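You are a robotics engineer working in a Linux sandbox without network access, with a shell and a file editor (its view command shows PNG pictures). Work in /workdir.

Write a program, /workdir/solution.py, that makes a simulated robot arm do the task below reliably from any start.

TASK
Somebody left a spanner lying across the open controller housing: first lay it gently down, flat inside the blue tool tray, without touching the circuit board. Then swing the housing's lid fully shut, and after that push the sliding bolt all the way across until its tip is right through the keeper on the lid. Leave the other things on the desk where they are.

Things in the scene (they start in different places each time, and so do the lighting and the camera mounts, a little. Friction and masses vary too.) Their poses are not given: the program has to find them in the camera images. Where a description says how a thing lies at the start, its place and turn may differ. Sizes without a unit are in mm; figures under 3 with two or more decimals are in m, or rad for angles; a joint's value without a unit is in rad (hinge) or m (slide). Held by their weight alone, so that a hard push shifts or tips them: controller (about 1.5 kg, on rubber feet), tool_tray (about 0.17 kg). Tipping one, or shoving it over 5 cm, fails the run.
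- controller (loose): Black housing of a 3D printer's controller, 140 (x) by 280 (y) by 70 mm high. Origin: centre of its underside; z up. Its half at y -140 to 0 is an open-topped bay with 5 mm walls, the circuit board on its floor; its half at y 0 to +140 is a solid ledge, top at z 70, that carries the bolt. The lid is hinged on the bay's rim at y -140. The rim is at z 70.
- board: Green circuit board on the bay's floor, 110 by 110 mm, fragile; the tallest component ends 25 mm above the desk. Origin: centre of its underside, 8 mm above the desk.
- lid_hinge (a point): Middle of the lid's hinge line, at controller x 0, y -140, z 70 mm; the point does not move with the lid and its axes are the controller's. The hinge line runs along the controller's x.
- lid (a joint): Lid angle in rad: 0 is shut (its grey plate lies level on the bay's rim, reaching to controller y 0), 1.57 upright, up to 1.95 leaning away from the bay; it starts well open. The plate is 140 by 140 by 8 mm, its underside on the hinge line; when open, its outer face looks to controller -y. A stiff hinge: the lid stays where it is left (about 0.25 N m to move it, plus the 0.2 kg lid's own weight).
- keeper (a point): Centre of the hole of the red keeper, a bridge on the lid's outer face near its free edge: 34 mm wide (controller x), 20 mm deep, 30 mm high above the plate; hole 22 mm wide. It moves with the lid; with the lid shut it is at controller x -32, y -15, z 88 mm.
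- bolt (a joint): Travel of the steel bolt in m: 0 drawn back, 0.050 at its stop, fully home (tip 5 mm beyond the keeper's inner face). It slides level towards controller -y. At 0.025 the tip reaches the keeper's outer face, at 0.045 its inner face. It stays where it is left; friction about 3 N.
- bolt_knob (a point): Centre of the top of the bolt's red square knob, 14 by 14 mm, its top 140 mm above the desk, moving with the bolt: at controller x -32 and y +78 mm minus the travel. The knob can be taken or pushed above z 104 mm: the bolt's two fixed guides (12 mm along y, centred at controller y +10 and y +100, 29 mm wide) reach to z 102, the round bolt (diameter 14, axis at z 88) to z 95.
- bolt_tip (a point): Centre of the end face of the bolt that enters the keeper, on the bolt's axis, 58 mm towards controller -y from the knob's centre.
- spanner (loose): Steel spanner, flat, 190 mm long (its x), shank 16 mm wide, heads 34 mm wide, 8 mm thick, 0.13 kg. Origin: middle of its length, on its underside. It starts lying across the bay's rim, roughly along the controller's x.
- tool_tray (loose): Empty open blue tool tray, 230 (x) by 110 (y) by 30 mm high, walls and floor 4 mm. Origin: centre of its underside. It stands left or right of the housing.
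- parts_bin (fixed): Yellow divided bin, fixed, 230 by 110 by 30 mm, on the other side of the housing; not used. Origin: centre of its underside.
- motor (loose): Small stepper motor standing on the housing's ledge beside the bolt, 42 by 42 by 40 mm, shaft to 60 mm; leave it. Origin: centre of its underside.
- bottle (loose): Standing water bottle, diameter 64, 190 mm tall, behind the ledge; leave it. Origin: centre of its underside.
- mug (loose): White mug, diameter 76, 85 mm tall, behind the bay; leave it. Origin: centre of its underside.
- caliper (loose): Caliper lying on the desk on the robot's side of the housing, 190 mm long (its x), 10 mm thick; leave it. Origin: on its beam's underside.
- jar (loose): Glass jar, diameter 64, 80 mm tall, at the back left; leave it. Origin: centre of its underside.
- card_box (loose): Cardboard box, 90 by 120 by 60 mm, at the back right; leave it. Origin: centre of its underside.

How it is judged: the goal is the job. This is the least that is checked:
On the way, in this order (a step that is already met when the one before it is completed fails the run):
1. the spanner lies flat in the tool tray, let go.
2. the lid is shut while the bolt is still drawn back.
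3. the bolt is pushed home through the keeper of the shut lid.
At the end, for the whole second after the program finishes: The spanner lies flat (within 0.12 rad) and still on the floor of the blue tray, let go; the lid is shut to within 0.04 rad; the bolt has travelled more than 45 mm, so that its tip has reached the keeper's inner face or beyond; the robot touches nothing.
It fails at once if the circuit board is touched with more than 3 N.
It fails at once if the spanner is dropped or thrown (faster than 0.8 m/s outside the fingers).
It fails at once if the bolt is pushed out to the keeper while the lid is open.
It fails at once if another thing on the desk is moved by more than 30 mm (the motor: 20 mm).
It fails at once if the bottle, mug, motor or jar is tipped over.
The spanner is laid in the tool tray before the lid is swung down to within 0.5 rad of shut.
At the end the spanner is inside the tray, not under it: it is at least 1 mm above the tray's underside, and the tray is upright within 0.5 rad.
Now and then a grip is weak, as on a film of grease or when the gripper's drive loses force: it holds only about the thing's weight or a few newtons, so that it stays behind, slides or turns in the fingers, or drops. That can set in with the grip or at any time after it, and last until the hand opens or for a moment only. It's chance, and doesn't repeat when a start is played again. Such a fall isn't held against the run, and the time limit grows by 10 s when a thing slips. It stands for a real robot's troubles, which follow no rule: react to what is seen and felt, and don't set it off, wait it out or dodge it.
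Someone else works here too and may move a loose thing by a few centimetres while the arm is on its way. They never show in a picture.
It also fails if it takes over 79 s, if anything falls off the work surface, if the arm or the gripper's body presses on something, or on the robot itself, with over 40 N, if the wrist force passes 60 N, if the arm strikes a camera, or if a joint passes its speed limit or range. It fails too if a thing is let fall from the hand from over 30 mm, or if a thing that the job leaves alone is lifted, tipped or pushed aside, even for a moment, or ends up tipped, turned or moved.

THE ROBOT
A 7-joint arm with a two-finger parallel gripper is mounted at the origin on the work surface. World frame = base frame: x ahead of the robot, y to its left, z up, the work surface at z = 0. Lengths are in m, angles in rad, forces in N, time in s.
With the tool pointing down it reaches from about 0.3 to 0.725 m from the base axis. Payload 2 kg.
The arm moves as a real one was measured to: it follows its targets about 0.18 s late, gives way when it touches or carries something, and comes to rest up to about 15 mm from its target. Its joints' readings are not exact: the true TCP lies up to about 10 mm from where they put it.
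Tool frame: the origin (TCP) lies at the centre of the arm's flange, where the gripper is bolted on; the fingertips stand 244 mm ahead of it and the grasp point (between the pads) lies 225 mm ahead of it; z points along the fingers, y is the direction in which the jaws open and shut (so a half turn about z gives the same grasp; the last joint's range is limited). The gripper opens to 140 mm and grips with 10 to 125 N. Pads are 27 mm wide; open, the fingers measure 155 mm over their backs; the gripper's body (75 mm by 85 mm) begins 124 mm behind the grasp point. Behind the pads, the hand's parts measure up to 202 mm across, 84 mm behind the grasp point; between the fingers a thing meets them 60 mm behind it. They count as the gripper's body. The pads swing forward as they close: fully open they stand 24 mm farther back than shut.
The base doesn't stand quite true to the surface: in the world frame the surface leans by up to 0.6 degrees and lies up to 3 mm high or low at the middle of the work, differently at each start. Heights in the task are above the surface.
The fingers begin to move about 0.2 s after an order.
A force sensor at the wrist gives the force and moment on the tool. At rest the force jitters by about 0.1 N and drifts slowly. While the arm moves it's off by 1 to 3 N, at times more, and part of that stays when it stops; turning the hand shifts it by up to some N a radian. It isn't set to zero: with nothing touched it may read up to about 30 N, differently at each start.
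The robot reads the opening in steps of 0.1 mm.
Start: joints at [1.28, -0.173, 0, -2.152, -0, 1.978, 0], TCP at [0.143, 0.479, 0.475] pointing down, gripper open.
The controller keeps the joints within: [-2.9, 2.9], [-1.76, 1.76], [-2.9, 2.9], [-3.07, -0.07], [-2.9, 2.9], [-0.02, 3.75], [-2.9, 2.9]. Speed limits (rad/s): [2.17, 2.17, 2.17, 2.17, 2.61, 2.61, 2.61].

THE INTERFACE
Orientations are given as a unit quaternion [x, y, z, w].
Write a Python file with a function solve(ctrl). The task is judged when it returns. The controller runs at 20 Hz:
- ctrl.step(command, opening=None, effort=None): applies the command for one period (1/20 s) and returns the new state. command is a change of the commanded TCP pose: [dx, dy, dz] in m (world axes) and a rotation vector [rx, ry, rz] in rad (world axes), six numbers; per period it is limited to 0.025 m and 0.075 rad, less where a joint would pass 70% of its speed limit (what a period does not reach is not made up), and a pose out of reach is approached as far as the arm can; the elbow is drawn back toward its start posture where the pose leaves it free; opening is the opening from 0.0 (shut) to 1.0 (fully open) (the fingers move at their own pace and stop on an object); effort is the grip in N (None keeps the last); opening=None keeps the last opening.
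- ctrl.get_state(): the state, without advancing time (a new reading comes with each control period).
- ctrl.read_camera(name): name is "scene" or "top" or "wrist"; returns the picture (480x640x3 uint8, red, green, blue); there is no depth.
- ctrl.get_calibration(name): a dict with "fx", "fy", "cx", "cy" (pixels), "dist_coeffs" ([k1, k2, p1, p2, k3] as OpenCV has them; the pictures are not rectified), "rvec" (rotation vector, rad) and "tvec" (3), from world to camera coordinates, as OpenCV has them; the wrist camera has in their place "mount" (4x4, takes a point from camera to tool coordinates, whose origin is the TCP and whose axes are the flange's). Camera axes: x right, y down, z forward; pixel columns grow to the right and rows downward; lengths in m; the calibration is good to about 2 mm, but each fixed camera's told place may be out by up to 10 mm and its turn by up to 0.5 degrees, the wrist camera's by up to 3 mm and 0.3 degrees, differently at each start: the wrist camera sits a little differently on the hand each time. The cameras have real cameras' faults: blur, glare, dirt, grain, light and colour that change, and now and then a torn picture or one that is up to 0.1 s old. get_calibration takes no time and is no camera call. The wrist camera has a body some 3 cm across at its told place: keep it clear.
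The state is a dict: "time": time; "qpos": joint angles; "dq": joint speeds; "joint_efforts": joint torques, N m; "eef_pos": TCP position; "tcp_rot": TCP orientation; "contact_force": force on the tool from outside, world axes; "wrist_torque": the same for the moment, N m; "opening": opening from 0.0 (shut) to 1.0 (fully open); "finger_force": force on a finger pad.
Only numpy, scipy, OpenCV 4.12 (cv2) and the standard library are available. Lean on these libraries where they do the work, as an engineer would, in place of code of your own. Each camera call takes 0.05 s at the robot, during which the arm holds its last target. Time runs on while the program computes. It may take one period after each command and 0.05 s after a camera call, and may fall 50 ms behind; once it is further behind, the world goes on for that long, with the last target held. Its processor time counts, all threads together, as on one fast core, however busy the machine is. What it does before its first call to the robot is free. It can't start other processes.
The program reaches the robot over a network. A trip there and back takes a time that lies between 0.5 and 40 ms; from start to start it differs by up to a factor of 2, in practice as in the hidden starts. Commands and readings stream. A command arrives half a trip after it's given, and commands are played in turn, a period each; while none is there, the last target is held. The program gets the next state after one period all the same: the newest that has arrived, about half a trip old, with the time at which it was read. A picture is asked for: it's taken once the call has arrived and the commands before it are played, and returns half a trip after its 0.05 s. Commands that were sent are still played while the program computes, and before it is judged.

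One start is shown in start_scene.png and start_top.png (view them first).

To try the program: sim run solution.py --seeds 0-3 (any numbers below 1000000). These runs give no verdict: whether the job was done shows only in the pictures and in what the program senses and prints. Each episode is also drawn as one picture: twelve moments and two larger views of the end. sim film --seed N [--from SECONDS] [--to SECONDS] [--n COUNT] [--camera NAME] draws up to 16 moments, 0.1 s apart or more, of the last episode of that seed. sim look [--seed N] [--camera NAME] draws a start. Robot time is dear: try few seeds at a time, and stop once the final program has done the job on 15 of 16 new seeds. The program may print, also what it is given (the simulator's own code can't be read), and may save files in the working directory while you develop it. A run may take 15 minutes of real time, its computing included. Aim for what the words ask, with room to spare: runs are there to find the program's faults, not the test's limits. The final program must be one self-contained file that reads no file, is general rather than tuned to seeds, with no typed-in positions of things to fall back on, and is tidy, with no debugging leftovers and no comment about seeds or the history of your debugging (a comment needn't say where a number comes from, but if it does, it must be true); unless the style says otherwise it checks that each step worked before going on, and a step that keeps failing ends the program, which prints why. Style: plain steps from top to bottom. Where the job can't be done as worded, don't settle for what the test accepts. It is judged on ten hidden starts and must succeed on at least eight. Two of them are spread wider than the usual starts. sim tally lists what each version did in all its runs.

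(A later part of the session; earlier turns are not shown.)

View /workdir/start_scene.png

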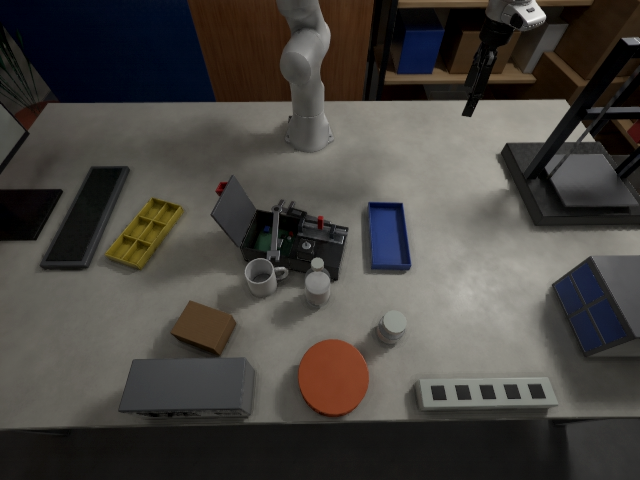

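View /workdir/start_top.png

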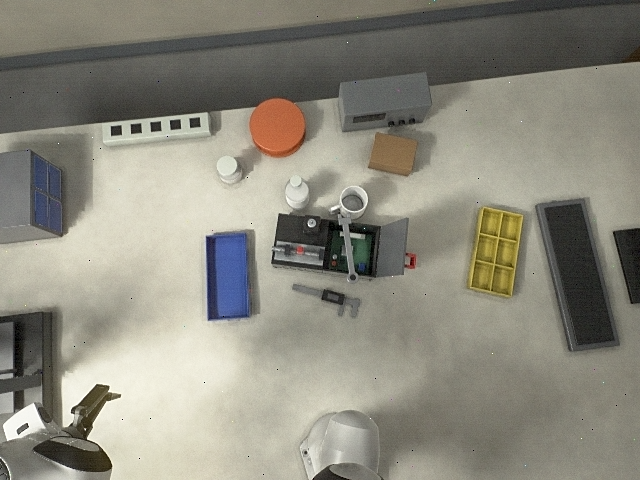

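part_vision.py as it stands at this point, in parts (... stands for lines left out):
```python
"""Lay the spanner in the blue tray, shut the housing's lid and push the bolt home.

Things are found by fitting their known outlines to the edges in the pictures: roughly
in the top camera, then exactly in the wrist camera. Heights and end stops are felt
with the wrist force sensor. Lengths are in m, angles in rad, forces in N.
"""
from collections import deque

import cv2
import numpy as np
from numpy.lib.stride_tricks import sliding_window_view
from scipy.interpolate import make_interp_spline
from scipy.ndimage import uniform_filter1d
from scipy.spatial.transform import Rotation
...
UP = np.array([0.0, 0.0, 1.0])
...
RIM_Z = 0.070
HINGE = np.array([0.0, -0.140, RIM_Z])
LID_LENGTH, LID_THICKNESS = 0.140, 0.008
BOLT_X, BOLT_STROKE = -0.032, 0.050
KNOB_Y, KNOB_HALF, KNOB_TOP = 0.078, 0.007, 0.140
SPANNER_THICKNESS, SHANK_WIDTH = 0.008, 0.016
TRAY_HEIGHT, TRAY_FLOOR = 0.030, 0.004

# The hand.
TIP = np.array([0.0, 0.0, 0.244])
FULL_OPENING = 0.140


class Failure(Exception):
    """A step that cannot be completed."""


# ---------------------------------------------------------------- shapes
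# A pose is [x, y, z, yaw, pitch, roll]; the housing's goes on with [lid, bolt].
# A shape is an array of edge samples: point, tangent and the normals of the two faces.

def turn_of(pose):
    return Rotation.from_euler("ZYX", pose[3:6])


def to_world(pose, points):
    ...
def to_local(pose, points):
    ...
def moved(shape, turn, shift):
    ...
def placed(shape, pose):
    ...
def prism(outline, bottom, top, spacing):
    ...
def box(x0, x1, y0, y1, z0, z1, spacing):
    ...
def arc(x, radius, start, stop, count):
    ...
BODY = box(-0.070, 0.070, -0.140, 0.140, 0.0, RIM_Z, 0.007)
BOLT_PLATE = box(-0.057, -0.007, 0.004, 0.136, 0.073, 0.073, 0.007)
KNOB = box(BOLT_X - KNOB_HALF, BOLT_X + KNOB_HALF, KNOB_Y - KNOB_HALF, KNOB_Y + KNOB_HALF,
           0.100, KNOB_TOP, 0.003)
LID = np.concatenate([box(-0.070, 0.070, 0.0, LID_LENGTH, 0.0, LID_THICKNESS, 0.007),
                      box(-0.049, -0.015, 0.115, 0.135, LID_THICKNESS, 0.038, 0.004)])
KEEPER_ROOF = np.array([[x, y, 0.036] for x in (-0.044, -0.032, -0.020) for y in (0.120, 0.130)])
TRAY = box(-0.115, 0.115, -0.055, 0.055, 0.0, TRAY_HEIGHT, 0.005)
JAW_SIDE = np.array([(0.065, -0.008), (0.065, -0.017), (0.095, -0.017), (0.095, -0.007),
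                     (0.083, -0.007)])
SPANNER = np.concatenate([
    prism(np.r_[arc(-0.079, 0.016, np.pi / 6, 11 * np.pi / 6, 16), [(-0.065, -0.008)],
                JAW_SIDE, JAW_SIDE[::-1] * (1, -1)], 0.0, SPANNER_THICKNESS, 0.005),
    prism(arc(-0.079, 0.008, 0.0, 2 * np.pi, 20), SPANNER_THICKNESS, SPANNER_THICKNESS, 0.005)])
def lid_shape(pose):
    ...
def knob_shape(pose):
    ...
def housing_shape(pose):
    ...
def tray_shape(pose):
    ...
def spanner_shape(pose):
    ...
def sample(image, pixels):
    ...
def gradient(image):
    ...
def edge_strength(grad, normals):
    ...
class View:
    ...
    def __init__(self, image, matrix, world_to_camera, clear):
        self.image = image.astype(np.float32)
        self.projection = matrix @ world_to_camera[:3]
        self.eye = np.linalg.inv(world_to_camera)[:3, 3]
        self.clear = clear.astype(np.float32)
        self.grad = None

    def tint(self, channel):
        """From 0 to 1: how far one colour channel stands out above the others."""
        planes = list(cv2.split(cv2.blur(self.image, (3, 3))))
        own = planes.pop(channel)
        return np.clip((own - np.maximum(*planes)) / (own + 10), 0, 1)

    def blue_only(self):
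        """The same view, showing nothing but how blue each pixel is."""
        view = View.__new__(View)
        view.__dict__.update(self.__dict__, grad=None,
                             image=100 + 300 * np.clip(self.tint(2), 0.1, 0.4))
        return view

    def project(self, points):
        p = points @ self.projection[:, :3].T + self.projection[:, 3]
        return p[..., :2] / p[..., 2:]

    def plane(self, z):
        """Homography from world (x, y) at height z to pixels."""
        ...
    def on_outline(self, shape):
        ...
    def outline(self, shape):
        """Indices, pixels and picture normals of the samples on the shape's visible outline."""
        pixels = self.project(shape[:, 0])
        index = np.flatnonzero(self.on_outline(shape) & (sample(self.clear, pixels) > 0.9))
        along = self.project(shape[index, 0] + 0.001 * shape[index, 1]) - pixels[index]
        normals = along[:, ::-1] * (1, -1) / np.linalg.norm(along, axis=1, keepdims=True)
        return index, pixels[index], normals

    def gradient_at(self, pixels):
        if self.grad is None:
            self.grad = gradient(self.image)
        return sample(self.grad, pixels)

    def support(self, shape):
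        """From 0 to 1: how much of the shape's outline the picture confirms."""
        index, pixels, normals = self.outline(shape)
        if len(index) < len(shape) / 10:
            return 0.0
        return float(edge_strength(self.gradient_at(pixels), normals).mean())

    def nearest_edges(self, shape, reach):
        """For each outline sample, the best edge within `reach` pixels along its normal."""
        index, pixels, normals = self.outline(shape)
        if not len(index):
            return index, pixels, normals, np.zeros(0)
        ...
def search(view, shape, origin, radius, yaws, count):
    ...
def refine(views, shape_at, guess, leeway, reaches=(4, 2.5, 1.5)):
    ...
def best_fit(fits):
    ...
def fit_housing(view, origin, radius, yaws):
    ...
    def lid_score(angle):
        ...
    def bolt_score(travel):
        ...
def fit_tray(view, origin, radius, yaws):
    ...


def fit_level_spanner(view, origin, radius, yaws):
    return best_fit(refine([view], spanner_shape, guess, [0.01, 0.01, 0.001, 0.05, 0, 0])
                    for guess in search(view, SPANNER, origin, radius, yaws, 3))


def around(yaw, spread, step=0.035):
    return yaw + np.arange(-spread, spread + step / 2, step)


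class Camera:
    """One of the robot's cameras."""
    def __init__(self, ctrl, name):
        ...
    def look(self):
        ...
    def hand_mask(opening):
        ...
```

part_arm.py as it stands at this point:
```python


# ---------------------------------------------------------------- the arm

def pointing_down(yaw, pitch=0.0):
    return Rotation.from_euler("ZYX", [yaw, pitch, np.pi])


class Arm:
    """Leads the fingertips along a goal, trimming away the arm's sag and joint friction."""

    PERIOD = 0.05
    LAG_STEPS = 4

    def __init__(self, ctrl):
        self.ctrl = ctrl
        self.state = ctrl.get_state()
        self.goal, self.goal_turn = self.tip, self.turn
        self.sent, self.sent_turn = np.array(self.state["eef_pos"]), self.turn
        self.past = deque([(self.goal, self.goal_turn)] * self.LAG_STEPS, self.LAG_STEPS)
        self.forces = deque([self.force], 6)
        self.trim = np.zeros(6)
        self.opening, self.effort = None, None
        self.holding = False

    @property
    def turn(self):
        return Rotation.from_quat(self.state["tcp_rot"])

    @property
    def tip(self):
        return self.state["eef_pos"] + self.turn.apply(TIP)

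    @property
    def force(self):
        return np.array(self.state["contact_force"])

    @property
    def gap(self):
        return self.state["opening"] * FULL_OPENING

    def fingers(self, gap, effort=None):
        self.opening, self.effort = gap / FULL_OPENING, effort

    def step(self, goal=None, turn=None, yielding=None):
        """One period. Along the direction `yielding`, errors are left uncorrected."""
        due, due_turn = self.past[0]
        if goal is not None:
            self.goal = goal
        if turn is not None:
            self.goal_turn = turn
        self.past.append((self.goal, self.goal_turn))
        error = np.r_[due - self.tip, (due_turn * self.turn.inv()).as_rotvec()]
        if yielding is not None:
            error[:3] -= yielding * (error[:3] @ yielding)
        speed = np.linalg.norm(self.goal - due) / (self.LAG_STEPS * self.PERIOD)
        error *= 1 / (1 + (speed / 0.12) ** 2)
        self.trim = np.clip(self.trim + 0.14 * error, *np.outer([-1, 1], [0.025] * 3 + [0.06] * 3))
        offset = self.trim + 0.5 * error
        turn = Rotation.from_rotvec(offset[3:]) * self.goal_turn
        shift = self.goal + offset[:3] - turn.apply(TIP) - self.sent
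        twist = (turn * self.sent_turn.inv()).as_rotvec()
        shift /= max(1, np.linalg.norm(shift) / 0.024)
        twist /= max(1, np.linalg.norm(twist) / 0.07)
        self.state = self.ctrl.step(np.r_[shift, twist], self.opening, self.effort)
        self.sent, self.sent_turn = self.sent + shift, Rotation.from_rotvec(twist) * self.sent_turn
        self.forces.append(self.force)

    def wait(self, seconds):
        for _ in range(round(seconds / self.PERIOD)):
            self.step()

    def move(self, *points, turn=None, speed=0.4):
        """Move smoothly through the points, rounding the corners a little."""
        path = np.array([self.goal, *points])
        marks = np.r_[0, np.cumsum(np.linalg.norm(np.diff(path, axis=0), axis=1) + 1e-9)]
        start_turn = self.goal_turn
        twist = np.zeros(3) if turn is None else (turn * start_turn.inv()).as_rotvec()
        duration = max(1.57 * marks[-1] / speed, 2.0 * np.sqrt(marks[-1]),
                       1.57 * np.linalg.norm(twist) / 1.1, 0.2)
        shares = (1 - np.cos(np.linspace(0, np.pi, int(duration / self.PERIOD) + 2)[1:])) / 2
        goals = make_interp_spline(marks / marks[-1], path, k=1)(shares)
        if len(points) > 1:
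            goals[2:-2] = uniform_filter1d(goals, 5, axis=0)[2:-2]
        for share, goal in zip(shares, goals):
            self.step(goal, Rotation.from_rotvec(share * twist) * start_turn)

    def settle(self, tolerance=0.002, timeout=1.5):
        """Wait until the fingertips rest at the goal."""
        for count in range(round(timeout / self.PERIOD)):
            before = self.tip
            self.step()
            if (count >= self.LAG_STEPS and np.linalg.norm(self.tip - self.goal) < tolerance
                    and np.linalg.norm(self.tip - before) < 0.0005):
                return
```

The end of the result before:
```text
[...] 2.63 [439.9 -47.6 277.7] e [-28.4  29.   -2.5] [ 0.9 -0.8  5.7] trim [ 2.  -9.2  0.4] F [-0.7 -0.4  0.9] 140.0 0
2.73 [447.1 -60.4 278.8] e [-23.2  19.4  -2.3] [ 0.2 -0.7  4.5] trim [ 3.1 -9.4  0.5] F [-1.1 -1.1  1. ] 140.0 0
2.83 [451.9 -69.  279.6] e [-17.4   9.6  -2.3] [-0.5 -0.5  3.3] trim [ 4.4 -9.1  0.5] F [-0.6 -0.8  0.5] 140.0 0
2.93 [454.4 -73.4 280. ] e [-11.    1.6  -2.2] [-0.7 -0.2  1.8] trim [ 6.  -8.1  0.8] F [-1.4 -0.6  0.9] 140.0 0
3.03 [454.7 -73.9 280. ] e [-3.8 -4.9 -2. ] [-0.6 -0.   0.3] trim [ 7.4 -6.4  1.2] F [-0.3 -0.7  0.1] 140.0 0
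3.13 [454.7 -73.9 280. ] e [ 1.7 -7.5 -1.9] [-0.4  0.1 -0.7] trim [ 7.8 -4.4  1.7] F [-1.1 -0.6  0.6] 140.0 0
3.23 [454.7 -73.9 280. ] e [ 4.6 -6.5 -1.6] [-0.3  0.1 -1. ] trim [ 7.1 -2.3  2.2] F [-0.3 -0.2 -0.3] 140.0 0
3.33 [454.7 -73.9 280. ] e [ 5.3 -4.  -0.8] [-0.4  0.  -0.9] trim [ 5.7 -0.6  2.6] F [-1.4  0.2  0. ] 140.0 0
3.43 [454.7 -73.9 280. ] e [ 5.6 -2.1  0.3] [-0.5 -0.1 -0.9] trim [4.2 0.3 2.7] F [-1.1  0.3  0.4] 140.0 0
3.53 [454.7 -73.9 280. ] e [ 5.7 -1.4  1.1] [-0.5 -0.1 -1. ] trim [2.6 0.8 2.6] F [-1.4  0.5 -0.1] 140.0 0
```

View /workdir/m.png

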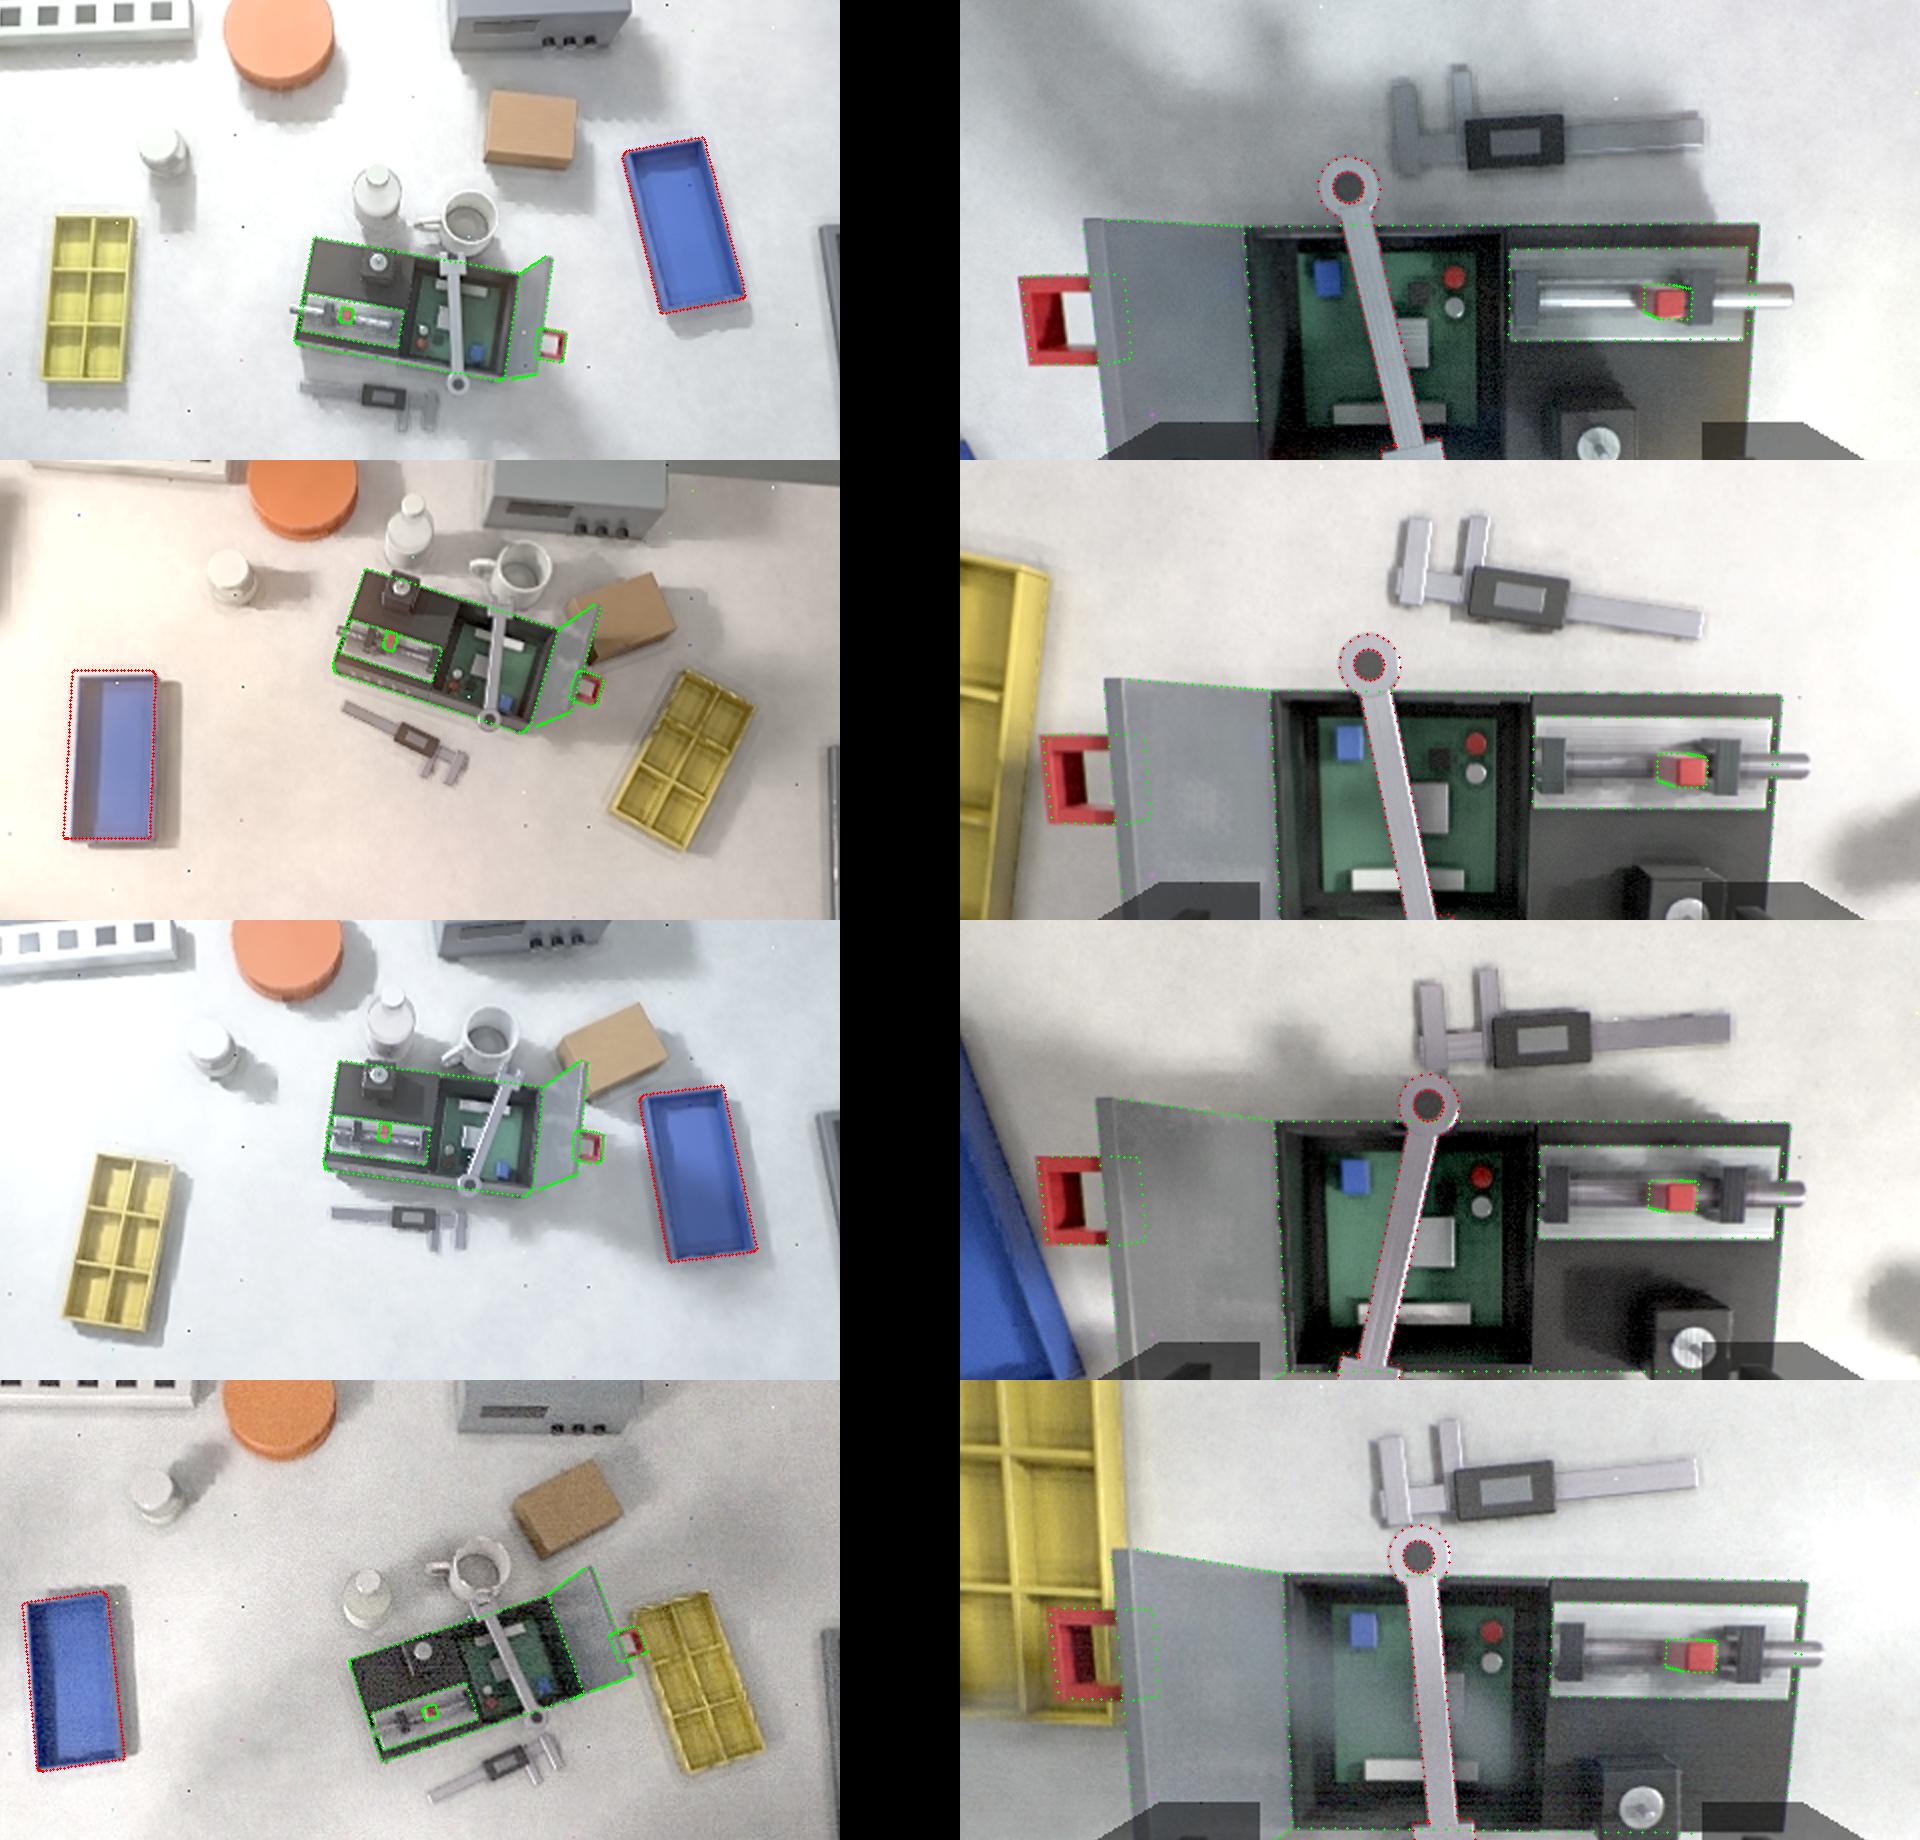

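```bash
cd /workdir; python3 - <<'E'
s=open('part_vision.py').read()
a=s.index('    def tint('); b=s.index('    def project(')
s=s[:a]+'''    def tint(self, channel):
        """From 0 to 1: how far one colour channel stands out, taking the desk to be grey."""
        desk = np.median(self.image[:250:8, ::8].reshape(-1, 3), axis=0) + 10
        planes = list(cv2.split((cv2.blur(self.image, (3, 3)) + 10) * (desk.mean() / desk)))
        own = planes.pop(channel)
        return np.clip(1 - np.maximum(*planes) / own, 0, 1)

    def blue_only(self):
        """The same view, showing nothing but how blue each pixel is."""
        view = copy.copy(self)
        view.image, view.grad = 100 + 300 * np.clip(self.tint(2), 0.04, 0.3), None
        return view

'''+s[b:]
s=s.replace("from collections import deque","import copy\nfrom collections import deque")
s=s.replace('''def around(''','''def tilt_to_fit(views, level):
    """Slide, raise and tilt a level fit, keeping its line in the first view, to suit all views."""
    ray = level[:3] - views[0].eye
    ray /= np.linalg.norm(ray)
    along = turn_of(level).apply([1, 0, 0])
    pivot = np.cross(ray, along) / np.linalg.norm(np.cross(ray, along))
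    samples = SPANNER[SPANNER[:, 3, 2] > 0.5][::2]
    slides, depths = (a.reshape(-1, 1, 1) for a in np.meshgrid(np.arange(-0.03, 0.031, 0.003),
                                                               np.arange(-0.04, 0.041, 0.008)))
    fits = []
    for tilt in np.arange(-0.9, 0.91, 0.1):
        axis = Rotation.from_rotvec(tilt * pivot).apply(along)
        pose = np.r_[level[:3], np.arctan2(axis[1], axis[0]), -np.arcsin(axis[2]), 0]
        shape, shifts = placed(samples, pose), slides * axis + depths * ray
        score = 0
        for view in views:
            normals = view.normals(shape)
            score += edge_strength(view.gradient_at(view.project(shape[:, 0] + shifts)),
                                   normals).mean(axis=1)
        pose[:3] += shifts[score.argmax(), 0]
        fits.append((score.max(), pose))
    return refine(views, spanner_shape, best_fit(fits)[1], [0.01, 0.01, 0.01, 0.05, 0.1, 0.05])


def fit_fallen_spanner(views, near):
    """Fit the spanner at any height, heading and tilt, from two views."""
    yaws = np.arange(-np.pi, np.pi, 0.05)
    return best_fit(tilt_to_fit(views, level) for z in (0.0, 0.035, RIM_Z)
                    for level in search(views[0], SPANNER, np.r_[near[:2], z], 0.16, yaws, 3))


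def fit_held_spanner(view, expected):
    """Fit the spanner in the fingers, where it may have slid along or turned about the grip."""
    def shifted(slide, tilt):
        pose = expected + (0, 0, 0, 0, tilt, 0)
        pose[:3] = to_world(pose, np.array([slide, 0, 0]))
        return pose

    guess = max((shifted(slide, tilt) for slide in np.arange(-0.012, 0.013, 0.003)
                 for tilt in np.arange(-1.2, 1.21, 0.1)),
                key=lambda pose: view.support(spanner_shape(pose), 2.0))
    return refine([view], spanner_shape, guess, [0.005, 0.005, 0.001, 0.03, 0.1, 0], (6, 3, 1.5))


def around(''')
s=s.replace('''        along = self.project(shape[index, 0] + 0.001 * shape[index, 1]) - pixels[index]
        normals = along[:, ::-1] * (1, -1) / np.linalg.norm(along, axis=1, keepdims=True)
        return index, pixels[index], normals
''','''        return index, pixels[index], self.normals(shape[index])

    def normals(self, shape):
        along = self.project(shape[:, 0] + 0.001 * shape[:, 1]) - self.project(shape[:, 0])
        return along[:, ::-1] * (1, -1) / np.linalg.norm(along, axis=1, keepdims=True)
''')
s=s.replace('''    def support(self, shape):
        """From 0 to 1: how much of the shape's outline the picture confirms."""
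        index, pixels, normals = self.outline(shape)
        if len(index) < len(shape) / 10:
            return 0.0
        return float(edge_strength(self.gradient_at(pixels), normals).mean())
''','''    def support(self, shape, slack=0.0):
        """From 0 to 1: how much of the shape's outline the picture confirms, within `slack` pixels."""
        index, pixels, normals = self.outline(shape)
        if len(index) < len(shape) / 10:
            return 0.0
        offsets = np.unique([-slack, 0, slack])[:, None]
        grad = self.gradient_at(pixels[:, None] + offsets * normals[:, None])
        return float(edge_strength(grad, normals[:, None]).max(axis=1).mean())
''')
s=s.replace('''class Failure(Exception):
    """A step that cannot be completed."""
''','''class Failure(Exception):
    """A step keeps failing, so the job ends."""


class Mishap(Exception):
    """One try at a step went wrong; the step is tried again."""
''')
open('part_vision.py','w').write(s)
E
cat > part_arm.py <<'E'


# ---------------------------------------------------------------- the arm

def pointing_down(yaw, pitch=0.0, lean=0.0):
    return Rotation.from_euler("ZYX", [yaw, pitch, np.pi + lean])


class Arm:
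    """Leads the fingertips along a goal, trimming away the arm's sag and joint friction."""

    PERIOD = 0.05
    LAG_STEPS = 4
    TRIM_LIMIT = np.array([0.025] * 3 + [0.06] * 3)

    def __init__(self, ctrl):
        self.ctrl = ctrl
        self.state = ctrl.get_state()
        self.goal, self.goal_turn = self.tip, self.turn
        self.sent, self.sent_turn = np.array(self.state["eef_pos"]), self.turn
        self.past = deque([(self.goal, self.goal_turn)] * 8, 8)
        self.forces = deque([self.force], 5)
        self.trim = np.zeros(6)
        self.opening, self.effort = None, None
        self.holding = False

    @property
    def turn(self):
        return Rotation.from_quat(self.state["tcp_rot"])

    @property
    def tip(self):
        return self.state["eef_pos"] + self.turn.apply(TIP)

    @property
    def force(self):
        return np.array(self.state["contact_force"])

    @property
    def gap(self):
        return self.state["opening"] * FULL_OPENING

    def fingers(self, gap, effort=None):
        self.opening, self.effort = gap / FULL_OPENING, effort

    def step(self, goal=None, turn=None, yielding=np.zeros(3)):
        """One period. Along the direction `yielding`, errors are left uncorrected."""
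        due, due_turn = self.past[-self.LAG_STEPS]
        self.goal = self.goal if goal is None else goal
        self.goal_turn = self.goal_turn if turn is None else turn
        self.past.append((self.goal, self.goal_turn))
        error = np.r_[due - self.tip, (due_turn * self.turn.inv()).as_rotvec()]
        error[:3] -= yielding * (error[:3] @ yielding)

        # In a fast move the error is mostly lag, which must not be trimmed.
        speed = np.linalg.norm(np.diff([p for p, _ in self.past], axis=0), axis=1).max() / self.PERIOD
        calm = 1 / (1 + (speed / 0.11) ** 4)
        self.trim = np.clip(self.trim * (0.9 + 0.1 * calm) + 0.14 * calm * error,
                            -self.TRIM_LIMIT, self.TRIM_LIMIT)
        offset = self.trim + 0.7 * calm * error

        turn = Rotation.from_rotvec(offset[3:]) * self.goal_turn
        shift = self.goal + offset[:3] - turn.apply(TIP) - self.sent
        twist = (turn * self.sent_turn.inv()).as_rotvec()
        shift /= max(1, np.linalg.norm(shift) / 0.024)
        twist /= max(1, np.linalg.norm(twist) / 0.07)
        self.state = self.ctrl.step(np.r_[shift, twist], self.opening, self.effort)
        self.sent, self.sent_turn = self.sent + shift, Rotation.from_rotvec(twist) * self.sent_turn
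        self.forces.append(self.force)
        if self.holding and self.gap < SPANNER_THICKNESS / 2:
            self.holding = False
            raise Mishap("the spanner slipped out of the fingers")

    def wait(self, seconds):
        for _ in range(round(seconds / self.PERIOD)):
            self.step()

    def move(self, *points, turn=None, speed=0.42):
        """Move smoothly through the points, rounding the corners a little."""
        path = np.array([self.goal, *points])
        marks = np.r_[0, np.cumsum(np.linalg.norm(np.diff(path, axis=0), axis=1) + 1e-9)]
        start_turn = self.goal_turn
        twist = np.zeros(3) if turn is None else (turn * start_turn.inv()).as_rotvec()
        duration = max(np.pi / 2 * marks[-1] / speed, 2.2 * np.sqrt(marks[-1]),
                       1.4 * np.linalg.norm(twist))
        shares = (1 - np.cos(np.linspace(0, np.pi, int(duration / self.PERIOD) + 3)[1:])) / 2
        goals = make_interp_spline(marks / marks[-1], path, k=1)(shares)
        goals[2:-2] = uniform_filter1d(goals, 5, axis=0)[2:-2]
        for share, goal in zip(shares, goals):
            self.step(goal, Rotation.from_rotvec(share * twist) * start_turn)

    def travel(self, point, turn, height):
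        """Go up to `height`, across, and down to the point."""
        height = max(height, point[2])
        self.move(np.r_[self.goal[:2], max(height, self.goal[2])], np.r_[point[:2], height], point,
                  turn=turn)

    def settle(self, tolerance=np.inf, timeout=1.5):
        """Wait until the fingertips are at rest, within `tolerance` of the goal."""
        for count in range(round(timeout / self.PERIOD)):
            before = self.tip
            self.step()
            if (count >= self.LAG_STEPS and np.linalg.norm(self.tip - self.goal) < tolerance
                    and np.linalg.norm(self.tip - before) < 0.0006):
                return

    def feel(self, *points, speed, limit, yielding=False):
        """Move through the points, stopping if the force against the motion rises by `limit`.

        Returns where the fingertips were stopped, or None if nothing stopped them.
        """
        unloaded = np.mean(self.forces, axis=0)
        for point in points:
            start, length = self.goal, np.linalg.norm(point - self.goal) + 1e-9
            direction = (point - start) / length
            count = int(np.ceil(length / speed / self.PERIOD))
            for goal in np.linspace(start, point, count + 1)[1:]:
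                self.step(goal, yielding=direction * yielding)
                if (unloaded - self.force) @ direction > limit:
                    stopped = self.tip
                    self.goal = self.goal + direction * ((stopped - self.goal) @ direction)
                    self.past.extend([(self.goal, self.goal_turn)] * self.past.maxlen)
                    return stopped
        return None

    def approach(self, *points, speed, what):
        """Move through points where nothing should be in the way."""
        if self.feel(*points, speed=speed, limit=9.0) is not None:
            raise Mishap(f"met something on the way {what}")
E
cat > part_task.py <<'E'


# ---------------------------------------------------------------- the job

TRAVEL_Z = 0.245     # fingertips above the upright lid and the bottle
LOOK_Z = 0.275
GRASP_GAP = 0.040
GRIP_FORCE = 50.0
FINGER_HALF = 0.0075  # half the thickness of the shut fingers
GOOD_FIT = 0.5


def wrapped(angle, period):
    return (angle + period / 2) % period - period / 2


def say(*a):
    print('%.2f' % ARM[0].state['time'], *[np.round(x, 4) if isinstance(x, (np.ndarray, float)) else x for x in a])
ARM = []


class Job:
    """The robot, and what it knows of the things."""

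    def __init__(self, ctrl):
        self.arm = Arm(ctrl)
        ARM.append(self.arm); np.set_printoptions(suppress=True, linewidth=200)
        self.top, self.wrist = Camera(ctrl, "top"), Camera(ctrl, "wrist")
        self.housing = self.tray = self.spanner = None
        self.height_error = None  # felt height minus seen height

    def see(self, what, fit, camera=None):
        """Fit a thing in a fresh picture, taking another if the fit is poor."""
        for _ in range(3):
            support, pose = fit((camera or self.wrist).look())
            say('see', what, float(support), pose)
            if support > GOOD_FIT:
                return pose
            self.arm.wait(0.1)
        raise Mishap(f"cannot see the {what}")

    def on_housing(self, x, y, z):
        return to_world(self.housing, np.array([x, y, z])) + (self.height_error or 0.0) * UP

    def survey(self):
        """Rough places of the housing and the tray, from the top camera."""
        self.housing = self.see("housing", lambda view: fit_housing(
            view, np.array([0.52, 0.0, 0.0]), 0.3, around(0, 1.0, 0.05)), self.top)
        self.tray = self.see("tray", lambda view: best_fit(
            fit_tray(view, np.array([0.5, y, 0.0]), 0.3, around(0, np.pi / 2, 0.06))
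            for y in (-0.33, 0.33)), self.top)

    def look_at_housing(self, x, y, z=LOOK_Z):
        """Hold the open hand over a point of the housing and measure housing, lid and bolt."""
        self.arm.fingers(FULL_OPENING)
        self.arm.travel(self.on_housing(x, y, z), pointing_down(self.housing[3]), z)
        self.arm.settle()
        self.housing = self.see("housing", lambda view: fit_housing(
            view, np.r_[self.housing[:2], 0], 0.08, around(self.housing[3], 0.35)))

    def look_at_tray(self):
        self.tray = self.see("tray", lambda view: fit_tray(
            view, np.r_[self.tray[:2], 0], 0.08, around(self.tray[3], 0.4)))

    # ---- the spanner

    def find_spanner_on_rim(self):
        self.look_at_housing(0.01, -0.05)
        yaws = np.r_[around(self.housing[3], 0.8), around(self.housing[3] + np.pi, 0.8)]
        bay = to_world(self.housing, np.array([0, -0.07, RIM_Z]))
        self.spanner = self.see("spanner", lambda view: fit_level_spanner(view, bay, 0.06, yaws))

    def find_fallen_spanner(self, near):
        """Measure the spanner from two sides."""
        self.arm.fingers(FULL_OPENING)
        views = []
        for side in (-1, 1):
            self.arm.travel(np.r_[near[:2] + (0, 0.04 * side), LOOK_Z], pointing_down(0), LOOK_Z)
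            self.arm.settle()
            views.append(self.wrist.look())
        support, pose = fit_fallen_spanner(views, near)
        say('fallen', float(support), pose)
        if support < GOOD_FIT:
            raise Mishap("cannot find the spanner")
        self.spanner = pose

    def grasp_turn(self):
        """The hand square to the spanner, its camera on the robot's side."""
        yaw = wrapped(self.spanner[3], np.pi)
        return pointing_down(yaw, self.spanner[4] * np.cos(yaw - self.spanner[3]))

    def on_spanner(self, z):
        return to_world(self.spanner, z * UP) + (self.height_error or 0.0) * UP

    def hover_over_spanner(self):
        """Line up just above the middle of the spanner, following it if it was moved."""
        self.arm.travel(self.on_spanner(0.10), self.grasp_turn(), TRAVEL_Z)
        self.arm.move(self.on_spanner(0.045), speed=0.15)
        for _ in range(3):
            self.arm.settle()
            before = self.spanner
            tilted = moved(SPANNER, Rotation.from_euler("y", before[4]), 0)
            self.spanner = self.see("spanner", lambda view: best_fit(
                refine([view], spanner_shape, guess + (0, 0, 0, 0, before[4], 0),
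                       [0.01, 0.01, 0.001, 0.05, 0, 0])
                for guess in search(view, tilted, before[:3], 0.05, around(before[3], 0.35), 3)))
            if np.linalg.norm(self.spanner[:3] - before[:3]) < 0.010:
                return
            self.arm.move(self.on_spanner(0.045), turn=self.grasp_turn(), speed=0.15)
        raise Mishap("the spanner does not stay put")

    def feel_spanner_height(self):
        """Touch the spanner's top with the shut fingers."""
        self.arm.move(self.on_spanner(0.022), turn=self.grasp_turn(), speed=0.08)
        self.arm.settle(0.003, 0.6)
        touched = self.arm.feel(self.on_spanner(-0.012), speed=0.02, limit=2.5, yielding=True)
        if touched is None:
            raise Mishap("did not feel the spanner")
        self.height_error = touched[2] - self.on_spanner(SPANNER_THICKNESS)[2]
        say('height error', float(self.height_error))
        self.arm.move(self.on_spanner(0.016))

    def pick_up_spanner(self):
        """Take the shank with the fingertips level with its underside, so it can be set down."""
        arm = self.arm
        arm.fingers(0.0 if self.height_error is None else GRASP_GAP, GRIP_FORCE)
        self.hover_over_spanner()
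        if self.height_error is None:
            self.feel_spanner_height()
            arm.fingers(GRASP_GAP)
        else:
            arm.move(self.on_spanner(0.020), turn=self.grasp_turn(), speed=0.08)
        arm.settle(0.002, 0.8)
        stopped = arm.feel(self.on_spanner(-0.0015), speed=0.03, limit=3.0)
        if stopped is None:
            arm.settle(0.0015, 0.8)
        elif stopped[2] > self.on_spanner(0.005)[2]:
            raise Mishap("the fingers met something beside the spanner")
        arm.fingers(0.0)
        arm.wait(0.6)
        say('grip', float(arm.gap), to_local(self.spanner, arm.tip - self.height_error * UP))
        if abs(arm.gap - SHANK_WIDTH) > 0.005:
            raise Mishap("the fingers did not close on the shank")
        arm.holding = True

    def look_at_held_spanner(self):
        """The spanner's pose as it now sits in the fingers."""
        yaw, pitch, roll = self.arm.turn.as_euler("ZYX")
        tip = self.arm.tip - self.height_error * UP
        flipped = abs(self.spanner[3] - wrapped(self.spanner[3], np.pi)) % (2 * np.pi) > 1
        sign = -1 if flipped else 1
        expected = np.r_[tip, yaw + np.pi * flipped, sign * pitch, sign * wrapped(roll, np.pi)]
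        pose = self.see("spanner in the fingers", lambda view: fit_held_spanner(view, expected))
        say('held', pose - expected)
        return pose

    def place_in_tray(self, z):
        """Fingertip goal and hand turn in the tray, keeping the hand clear of the open lid."""
        yaw = wrapped(self.tray[3], np.pi)
        left = np.array([-np.sin(yaw), np.cos(yaw), 0])
        away = np.sign((self.tray[:3] - self.housing[:3]) @ left)
        point = self.tray[:3] + 0.010 * away * left + (z + self.height_error) * UP
        room = np.linalg.norm(lid_shape(self.housing)[:, 0, :2] - point[:2], axis=1).min()
        return point, pointing_down(yaw, 0, -away * np.clip((0.085 - room) / 0.16, 0, 0.25))

    def lay_down_spanner(self):
        arm = self.arm
        arm.move(arm.goal + 0.015 * UP, speed=0.06)
        arm.travel(*self.place_in_tray(0.12), TRAVEL_Z)
        arm.move(self.place_in_tray(0.065)[0], speed=0.2)
        for _ in range(3):
            arm.settle()
            before = self.tray
            self.look_at_tray()
            if np.linalg.norm(self.tray[:2] - before[:2]) < 0.025:
                break
            point, turn = self.place_in_tray(0.065)
            arm.move(point, turn=turn, speed=0.2)
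        self.look_at_held_spanner()
        point, turn = self.place_in_tray(0.045)
        arm.move(point, turn=turn, speed=0.1)
        arm.settle(0.004, 0.8)
        stopped = arm.feel(self.place_in_tray(TRAY_FLOOR + 0.012)[0], speed=0.05, limit=4.0)
        if stopped is None:
            stopped = arm.feel(self.place_in_tray(-0.02)[0], speed=0.02, limit=3.0, yielding=True)
        say('laid', stopped, self.place_in_tray(TRAY_FLOOR)[0])
        arm.holding = False
        arm.fingers(GRASP_GAP)
        arm.wait(0.45)
        arm.move(arm.goal + 0.04 * UP, speed=0.15)

    def spanner_is_in_tray(self):
        ends = to_local(self.tray, to_world(self.spanner, np.array([[-0.095, 0, 0], [0.095, 0, 0]])))
        say('ends', ends.ravel())
        return bool((np.abs(ends - TRAY_FLOOR * UP) < (0.113, 0.045, 0.010)).all())

    def check_spanner(self):
        self.arm.move(self.arm.goal + 0.10 * UP)
        self.arm.settle()
        self.look_at_tray()
        self.spanner = self.see("spanner in the tray", lambda view: fit_level_spanner(
            view, self.tray[:3] + TRAY_FLOOR * UP, 0.04,
            np.r_[around(self.tray[3], 0.25), around(self.tray[3] + np.pi, 0.25)]))
        if not self.spanner_is_in_tray():
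            raise Mishap("the spanner is not inside the tray")

    def move_spanner(self):
        if self.height_error is None:
            self.find_spanner_on_rim()
        else:
            self.find_fallen_spanner(self.arm.tip)
            if self.spanner_is_in_tray():
                return
        self.pick_up_spanner()
        self.lay_down_spanner()
        self.check_spanner()

    # ---- the lid

    def on_lid(self, angle):
        """Goal that puts the shut fingers against the lid's outer face, beside the keeper."""
        corner = Rotation.from_euler("x", angle).apply([0.022, 0.108, LID_THICKNESS]) + HINGE
        return self.on_housing(*(corner - (0, FINGER_HALF, 0)))

    def shut_lid(self):
        arm = self.arm
        self.arm.move(np.r_[arm.goal[:2], max(arm.goal[2], TRAVEL_Z)])
        self.look_at_housing(0.02, -0.11)
        angle = self.housing[6]
        arm.fingers(0.0)
        if angle > 1.2:
            edge = HINGE[1] + LID_LENGTH * min(np.cos(angle), 0) - LID_THICKNESS
            angle = np.pi / 2
            start = self.on_housing(0.022, edge - FINGER_HALF - 0.018, RIM_Z + 0.108)
        else:
            angle += 0.25
            start = self.on_lid(angle)
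        arm.travel(np.r_[start[:2], self.on_housing(0, 0, 0.235)[2]],
                   pointing_down(self.housing[3]), TRAVEL_Z)
        arm.settle()
        arm.approach(start, speed=0.08, what="behind the lid")
        swing = [self.on_lid(a) for a in np.linspace(angle, 0.12, 12)]
        if arm.feel(*swing, speed=0.08, limit=9.0) is not None:
            raise Mishap("the lid does not swing freely")
        pressed = arm.feel(self.on_lid(0) - 0.025 * UP, speed=0.025, limit=6.0, yielding=True)
        say('pressed', pressed, self.on_lid(0))
        arm.move(arm.goal + 0.03 * UP, speed=0.15)
        if pressed is None or pressed[2] > self.on_lid(0.06)[2]:
            raise Mishap("the lid did not come down on the rim")
        arm.move(arm.goal + 0.06 * UP)
        self.look_at_housing(-0.01, 0.04, 0.215)
        if self.housing[6] > 0.08:
            raise Mishap("the lid is still open")

    # ---- the bolt

    def behind_knob(self, travel, z=0.119):
        return self.on_housing(BOLT_X, KNOB_Y + KNOB_HALF + FINGER_HALF - travel, z)

    def push_bolt(self):
        arm = self.arm
        clear = self.housing[7] - 0.014
        arm.fingers(0.0)
        arm.move(self.behind_knob(clear, 0.16), turn=pointing_down(self.housing[3]))
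        arm.settle(0.003, 1.0)
        arm.approach(self.behind_knob(clear), speed=0.06, what="behind the knob")
        arm.settle(0.003, 0.6)
        stopped = arm.feel(self.behind_knob(BOLT_STROKE - 0.003), speed=0.035, limit=8.0)
        if stopped is None:
            stopped = arm.feel(self.behind_knob(BOLT_STROKE + 0.025), speed=0.015, limit=3.5,
                               yielding=True)
        say('pushed', stopped, self.behind_knob(BOLT_STROKE))
        arm.move(self.behind_knob(BOLT_STROKE - 0.015), speed=0.1)
        arm.move(arm.goal + 0.06 * UP)
        self.look_at_housing(-0.01, 0.02, 0.215)
        if stopped is None or self.housing[7] < BOLT_STROKE - 0.003:
            raise Mishap("the bolt is not home")

    # ---- trying again

    def attempt(self, name, step, tries):
        for _ in range(tries):
            try:
                return step()
            except Mishap as mishap:
                print(f"{name}: {mishap}")
                say('mishap', self.arm.tip)
                reason = mishap
                self.arm.holding = False
                self.arm.move(np.r_[self.arm.tip[:2], max(self.arm.tip[2], TRAVEL_Z)], speed=0.25)
        raise Failure(f"{name} failed {tries} times, last because {reason}")


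def solve(ctrl):
    job = Job(ctrl)
    try:
        job.attempt("Finding the things", job.survey, 2)
        job.attempt("Moving the spanner", job.move_spanner, 4)
        job.attempt("Shutting the lid", job.shut_lid, 3)
        job.attempt("Pushing the bolt", job.push_bolt, 3)
        print("Done: the spanner is in the tray, the lid is shut and the bolt is home.")
    except Failure as failure:
        print(f"Stopped: {failure}.")
E
cat > mk.sh <<'E'
cat part_vision.py part_arm.py part_task.py $1 part_log.py > dev.py
E
sh mk.sh; sim run dev.py --seeds 1
```

```text
seed 1: ran (56.79 s, 1.52 s of it while the program computed)
  peaks (forces smoothed over 0.04 s; joint_speed as a share of its limit): {'wrist_N': 9.09, 'joint_speed': 0.61}
  printed:
    0.00 see housing 0.6924 [ 0.4438 -0.0305 -0.0043 -0.2173  0.0042  0.0004  1.6471  0.0026]
    0.00 see tray 0.9152 [ 0.5488 -0.4219 -0.      0.1443  0.      0.    ]
    3.75 see housing 0.793 [ 0.4591 -0.062   0.002  -0.2259 -0.0073 -0.0025  1.6385  0.0012]
    3.75 see spanner 0.8798 [ 0.4319 -0.1225  0.0723 -0.0253  0.      0.    ]
    5.92 see spanner 0.941 [ 0.4315 -0.115   0.0721 -0.0153  0.      0.    ]
    8.19 height error 0.0023
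    10.99 grip 0.0127 [ 0.0009 -0.0002 -0.0021]
    14.74 see tray 0.6755 [ 0.5596 -0.4519  0.0007  0.1319  0.      0.    ]
    15.90 see tray 0.9597 [ 0.5588 -0.4499  0.0034  0.1383  0.      0.    ]
    15.90 see spanner in the fingers 0.5713 [ 0.5574 -0.4654  0.066   0.0933  0.3696  0.0008]
    15.90 held [-0.0069 -0.0046  0.0034 -0.0396  0.372   0.    ]
    18.77 laid [ 0.5597 -0.4591  0.0096] [ 0.5602 -0.4598  0.0098]
    21.12 see tray 0.8043 [ 0.558  -0.4525  0.0023  0.1323  0.      0.    ]
    21.12 see spanner in the tray 0.9239 [ 0.5576 -0.4654  0.007   0.143   0.      0.    ]
    21.12 ends [-0.0972 -0.0137  0.0046  0.0928 -0.0117  0.0046]
    24.39 see housing 0.8018 [ 0.4542 -0.0616 -0.0039 -0.2275  0.0025 -0.0049  1.6338  0.0005]
    29.88 pressed [ 0.4668 -0.1049  0.0823] [ 0.467  -0.1047  0.0766]
    32.53 see housing 0.7466 [ 0.4579 -0.059   0.004  -0.2206  0.0055 -0.0075 -0.0188  0.0015]
    39.02 pushed None [ 0.4368 -0.0098  0.1252]
    41.72 see housing 0.7541 [ 0.4511 -0.0843  0.0021 -0.1833  0.0021 -0.0019 -0.0039  0.0483]
    Pushing the bolt: the bolt is not home
    41.72 mishap [ 0.4563 -0.038   0.2202]
    46.40 pushed [ 0.4315 -0.0301  0.1229] [ 0.4277 -0.0365  0.1234]
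    48.65 see housing 0.617 [ 0.4499 -0.0903  0.0027 -0.1831 -0.0021 -0.0019  0.0241  0.043 ]
    Pushing the bolt: the bolt is not home
    48.65 mishap [ 0.4484 -0.063   0.2181]
    52.71 pushed [ 0.4307 -0.0306  0.123 ] [ 0.4259 -0.0424  0.1239]
    54.91 see housing 0.6129 [ 0.4502 -0.0904  0.0013 -0.1814 -0.0032 -0.0023  0.0338  0.0431]
    Pushing the bolt: the bolt is not home
    54.91 mishap [ 0.4462 -0.0688  0.2187]
    Stopped: Pushing the bolt failed 3 times, last because the bolt is not home.
    log 6
seed 1 drawn, picture: /workdir/pics/film_10_1.png
1 run
```

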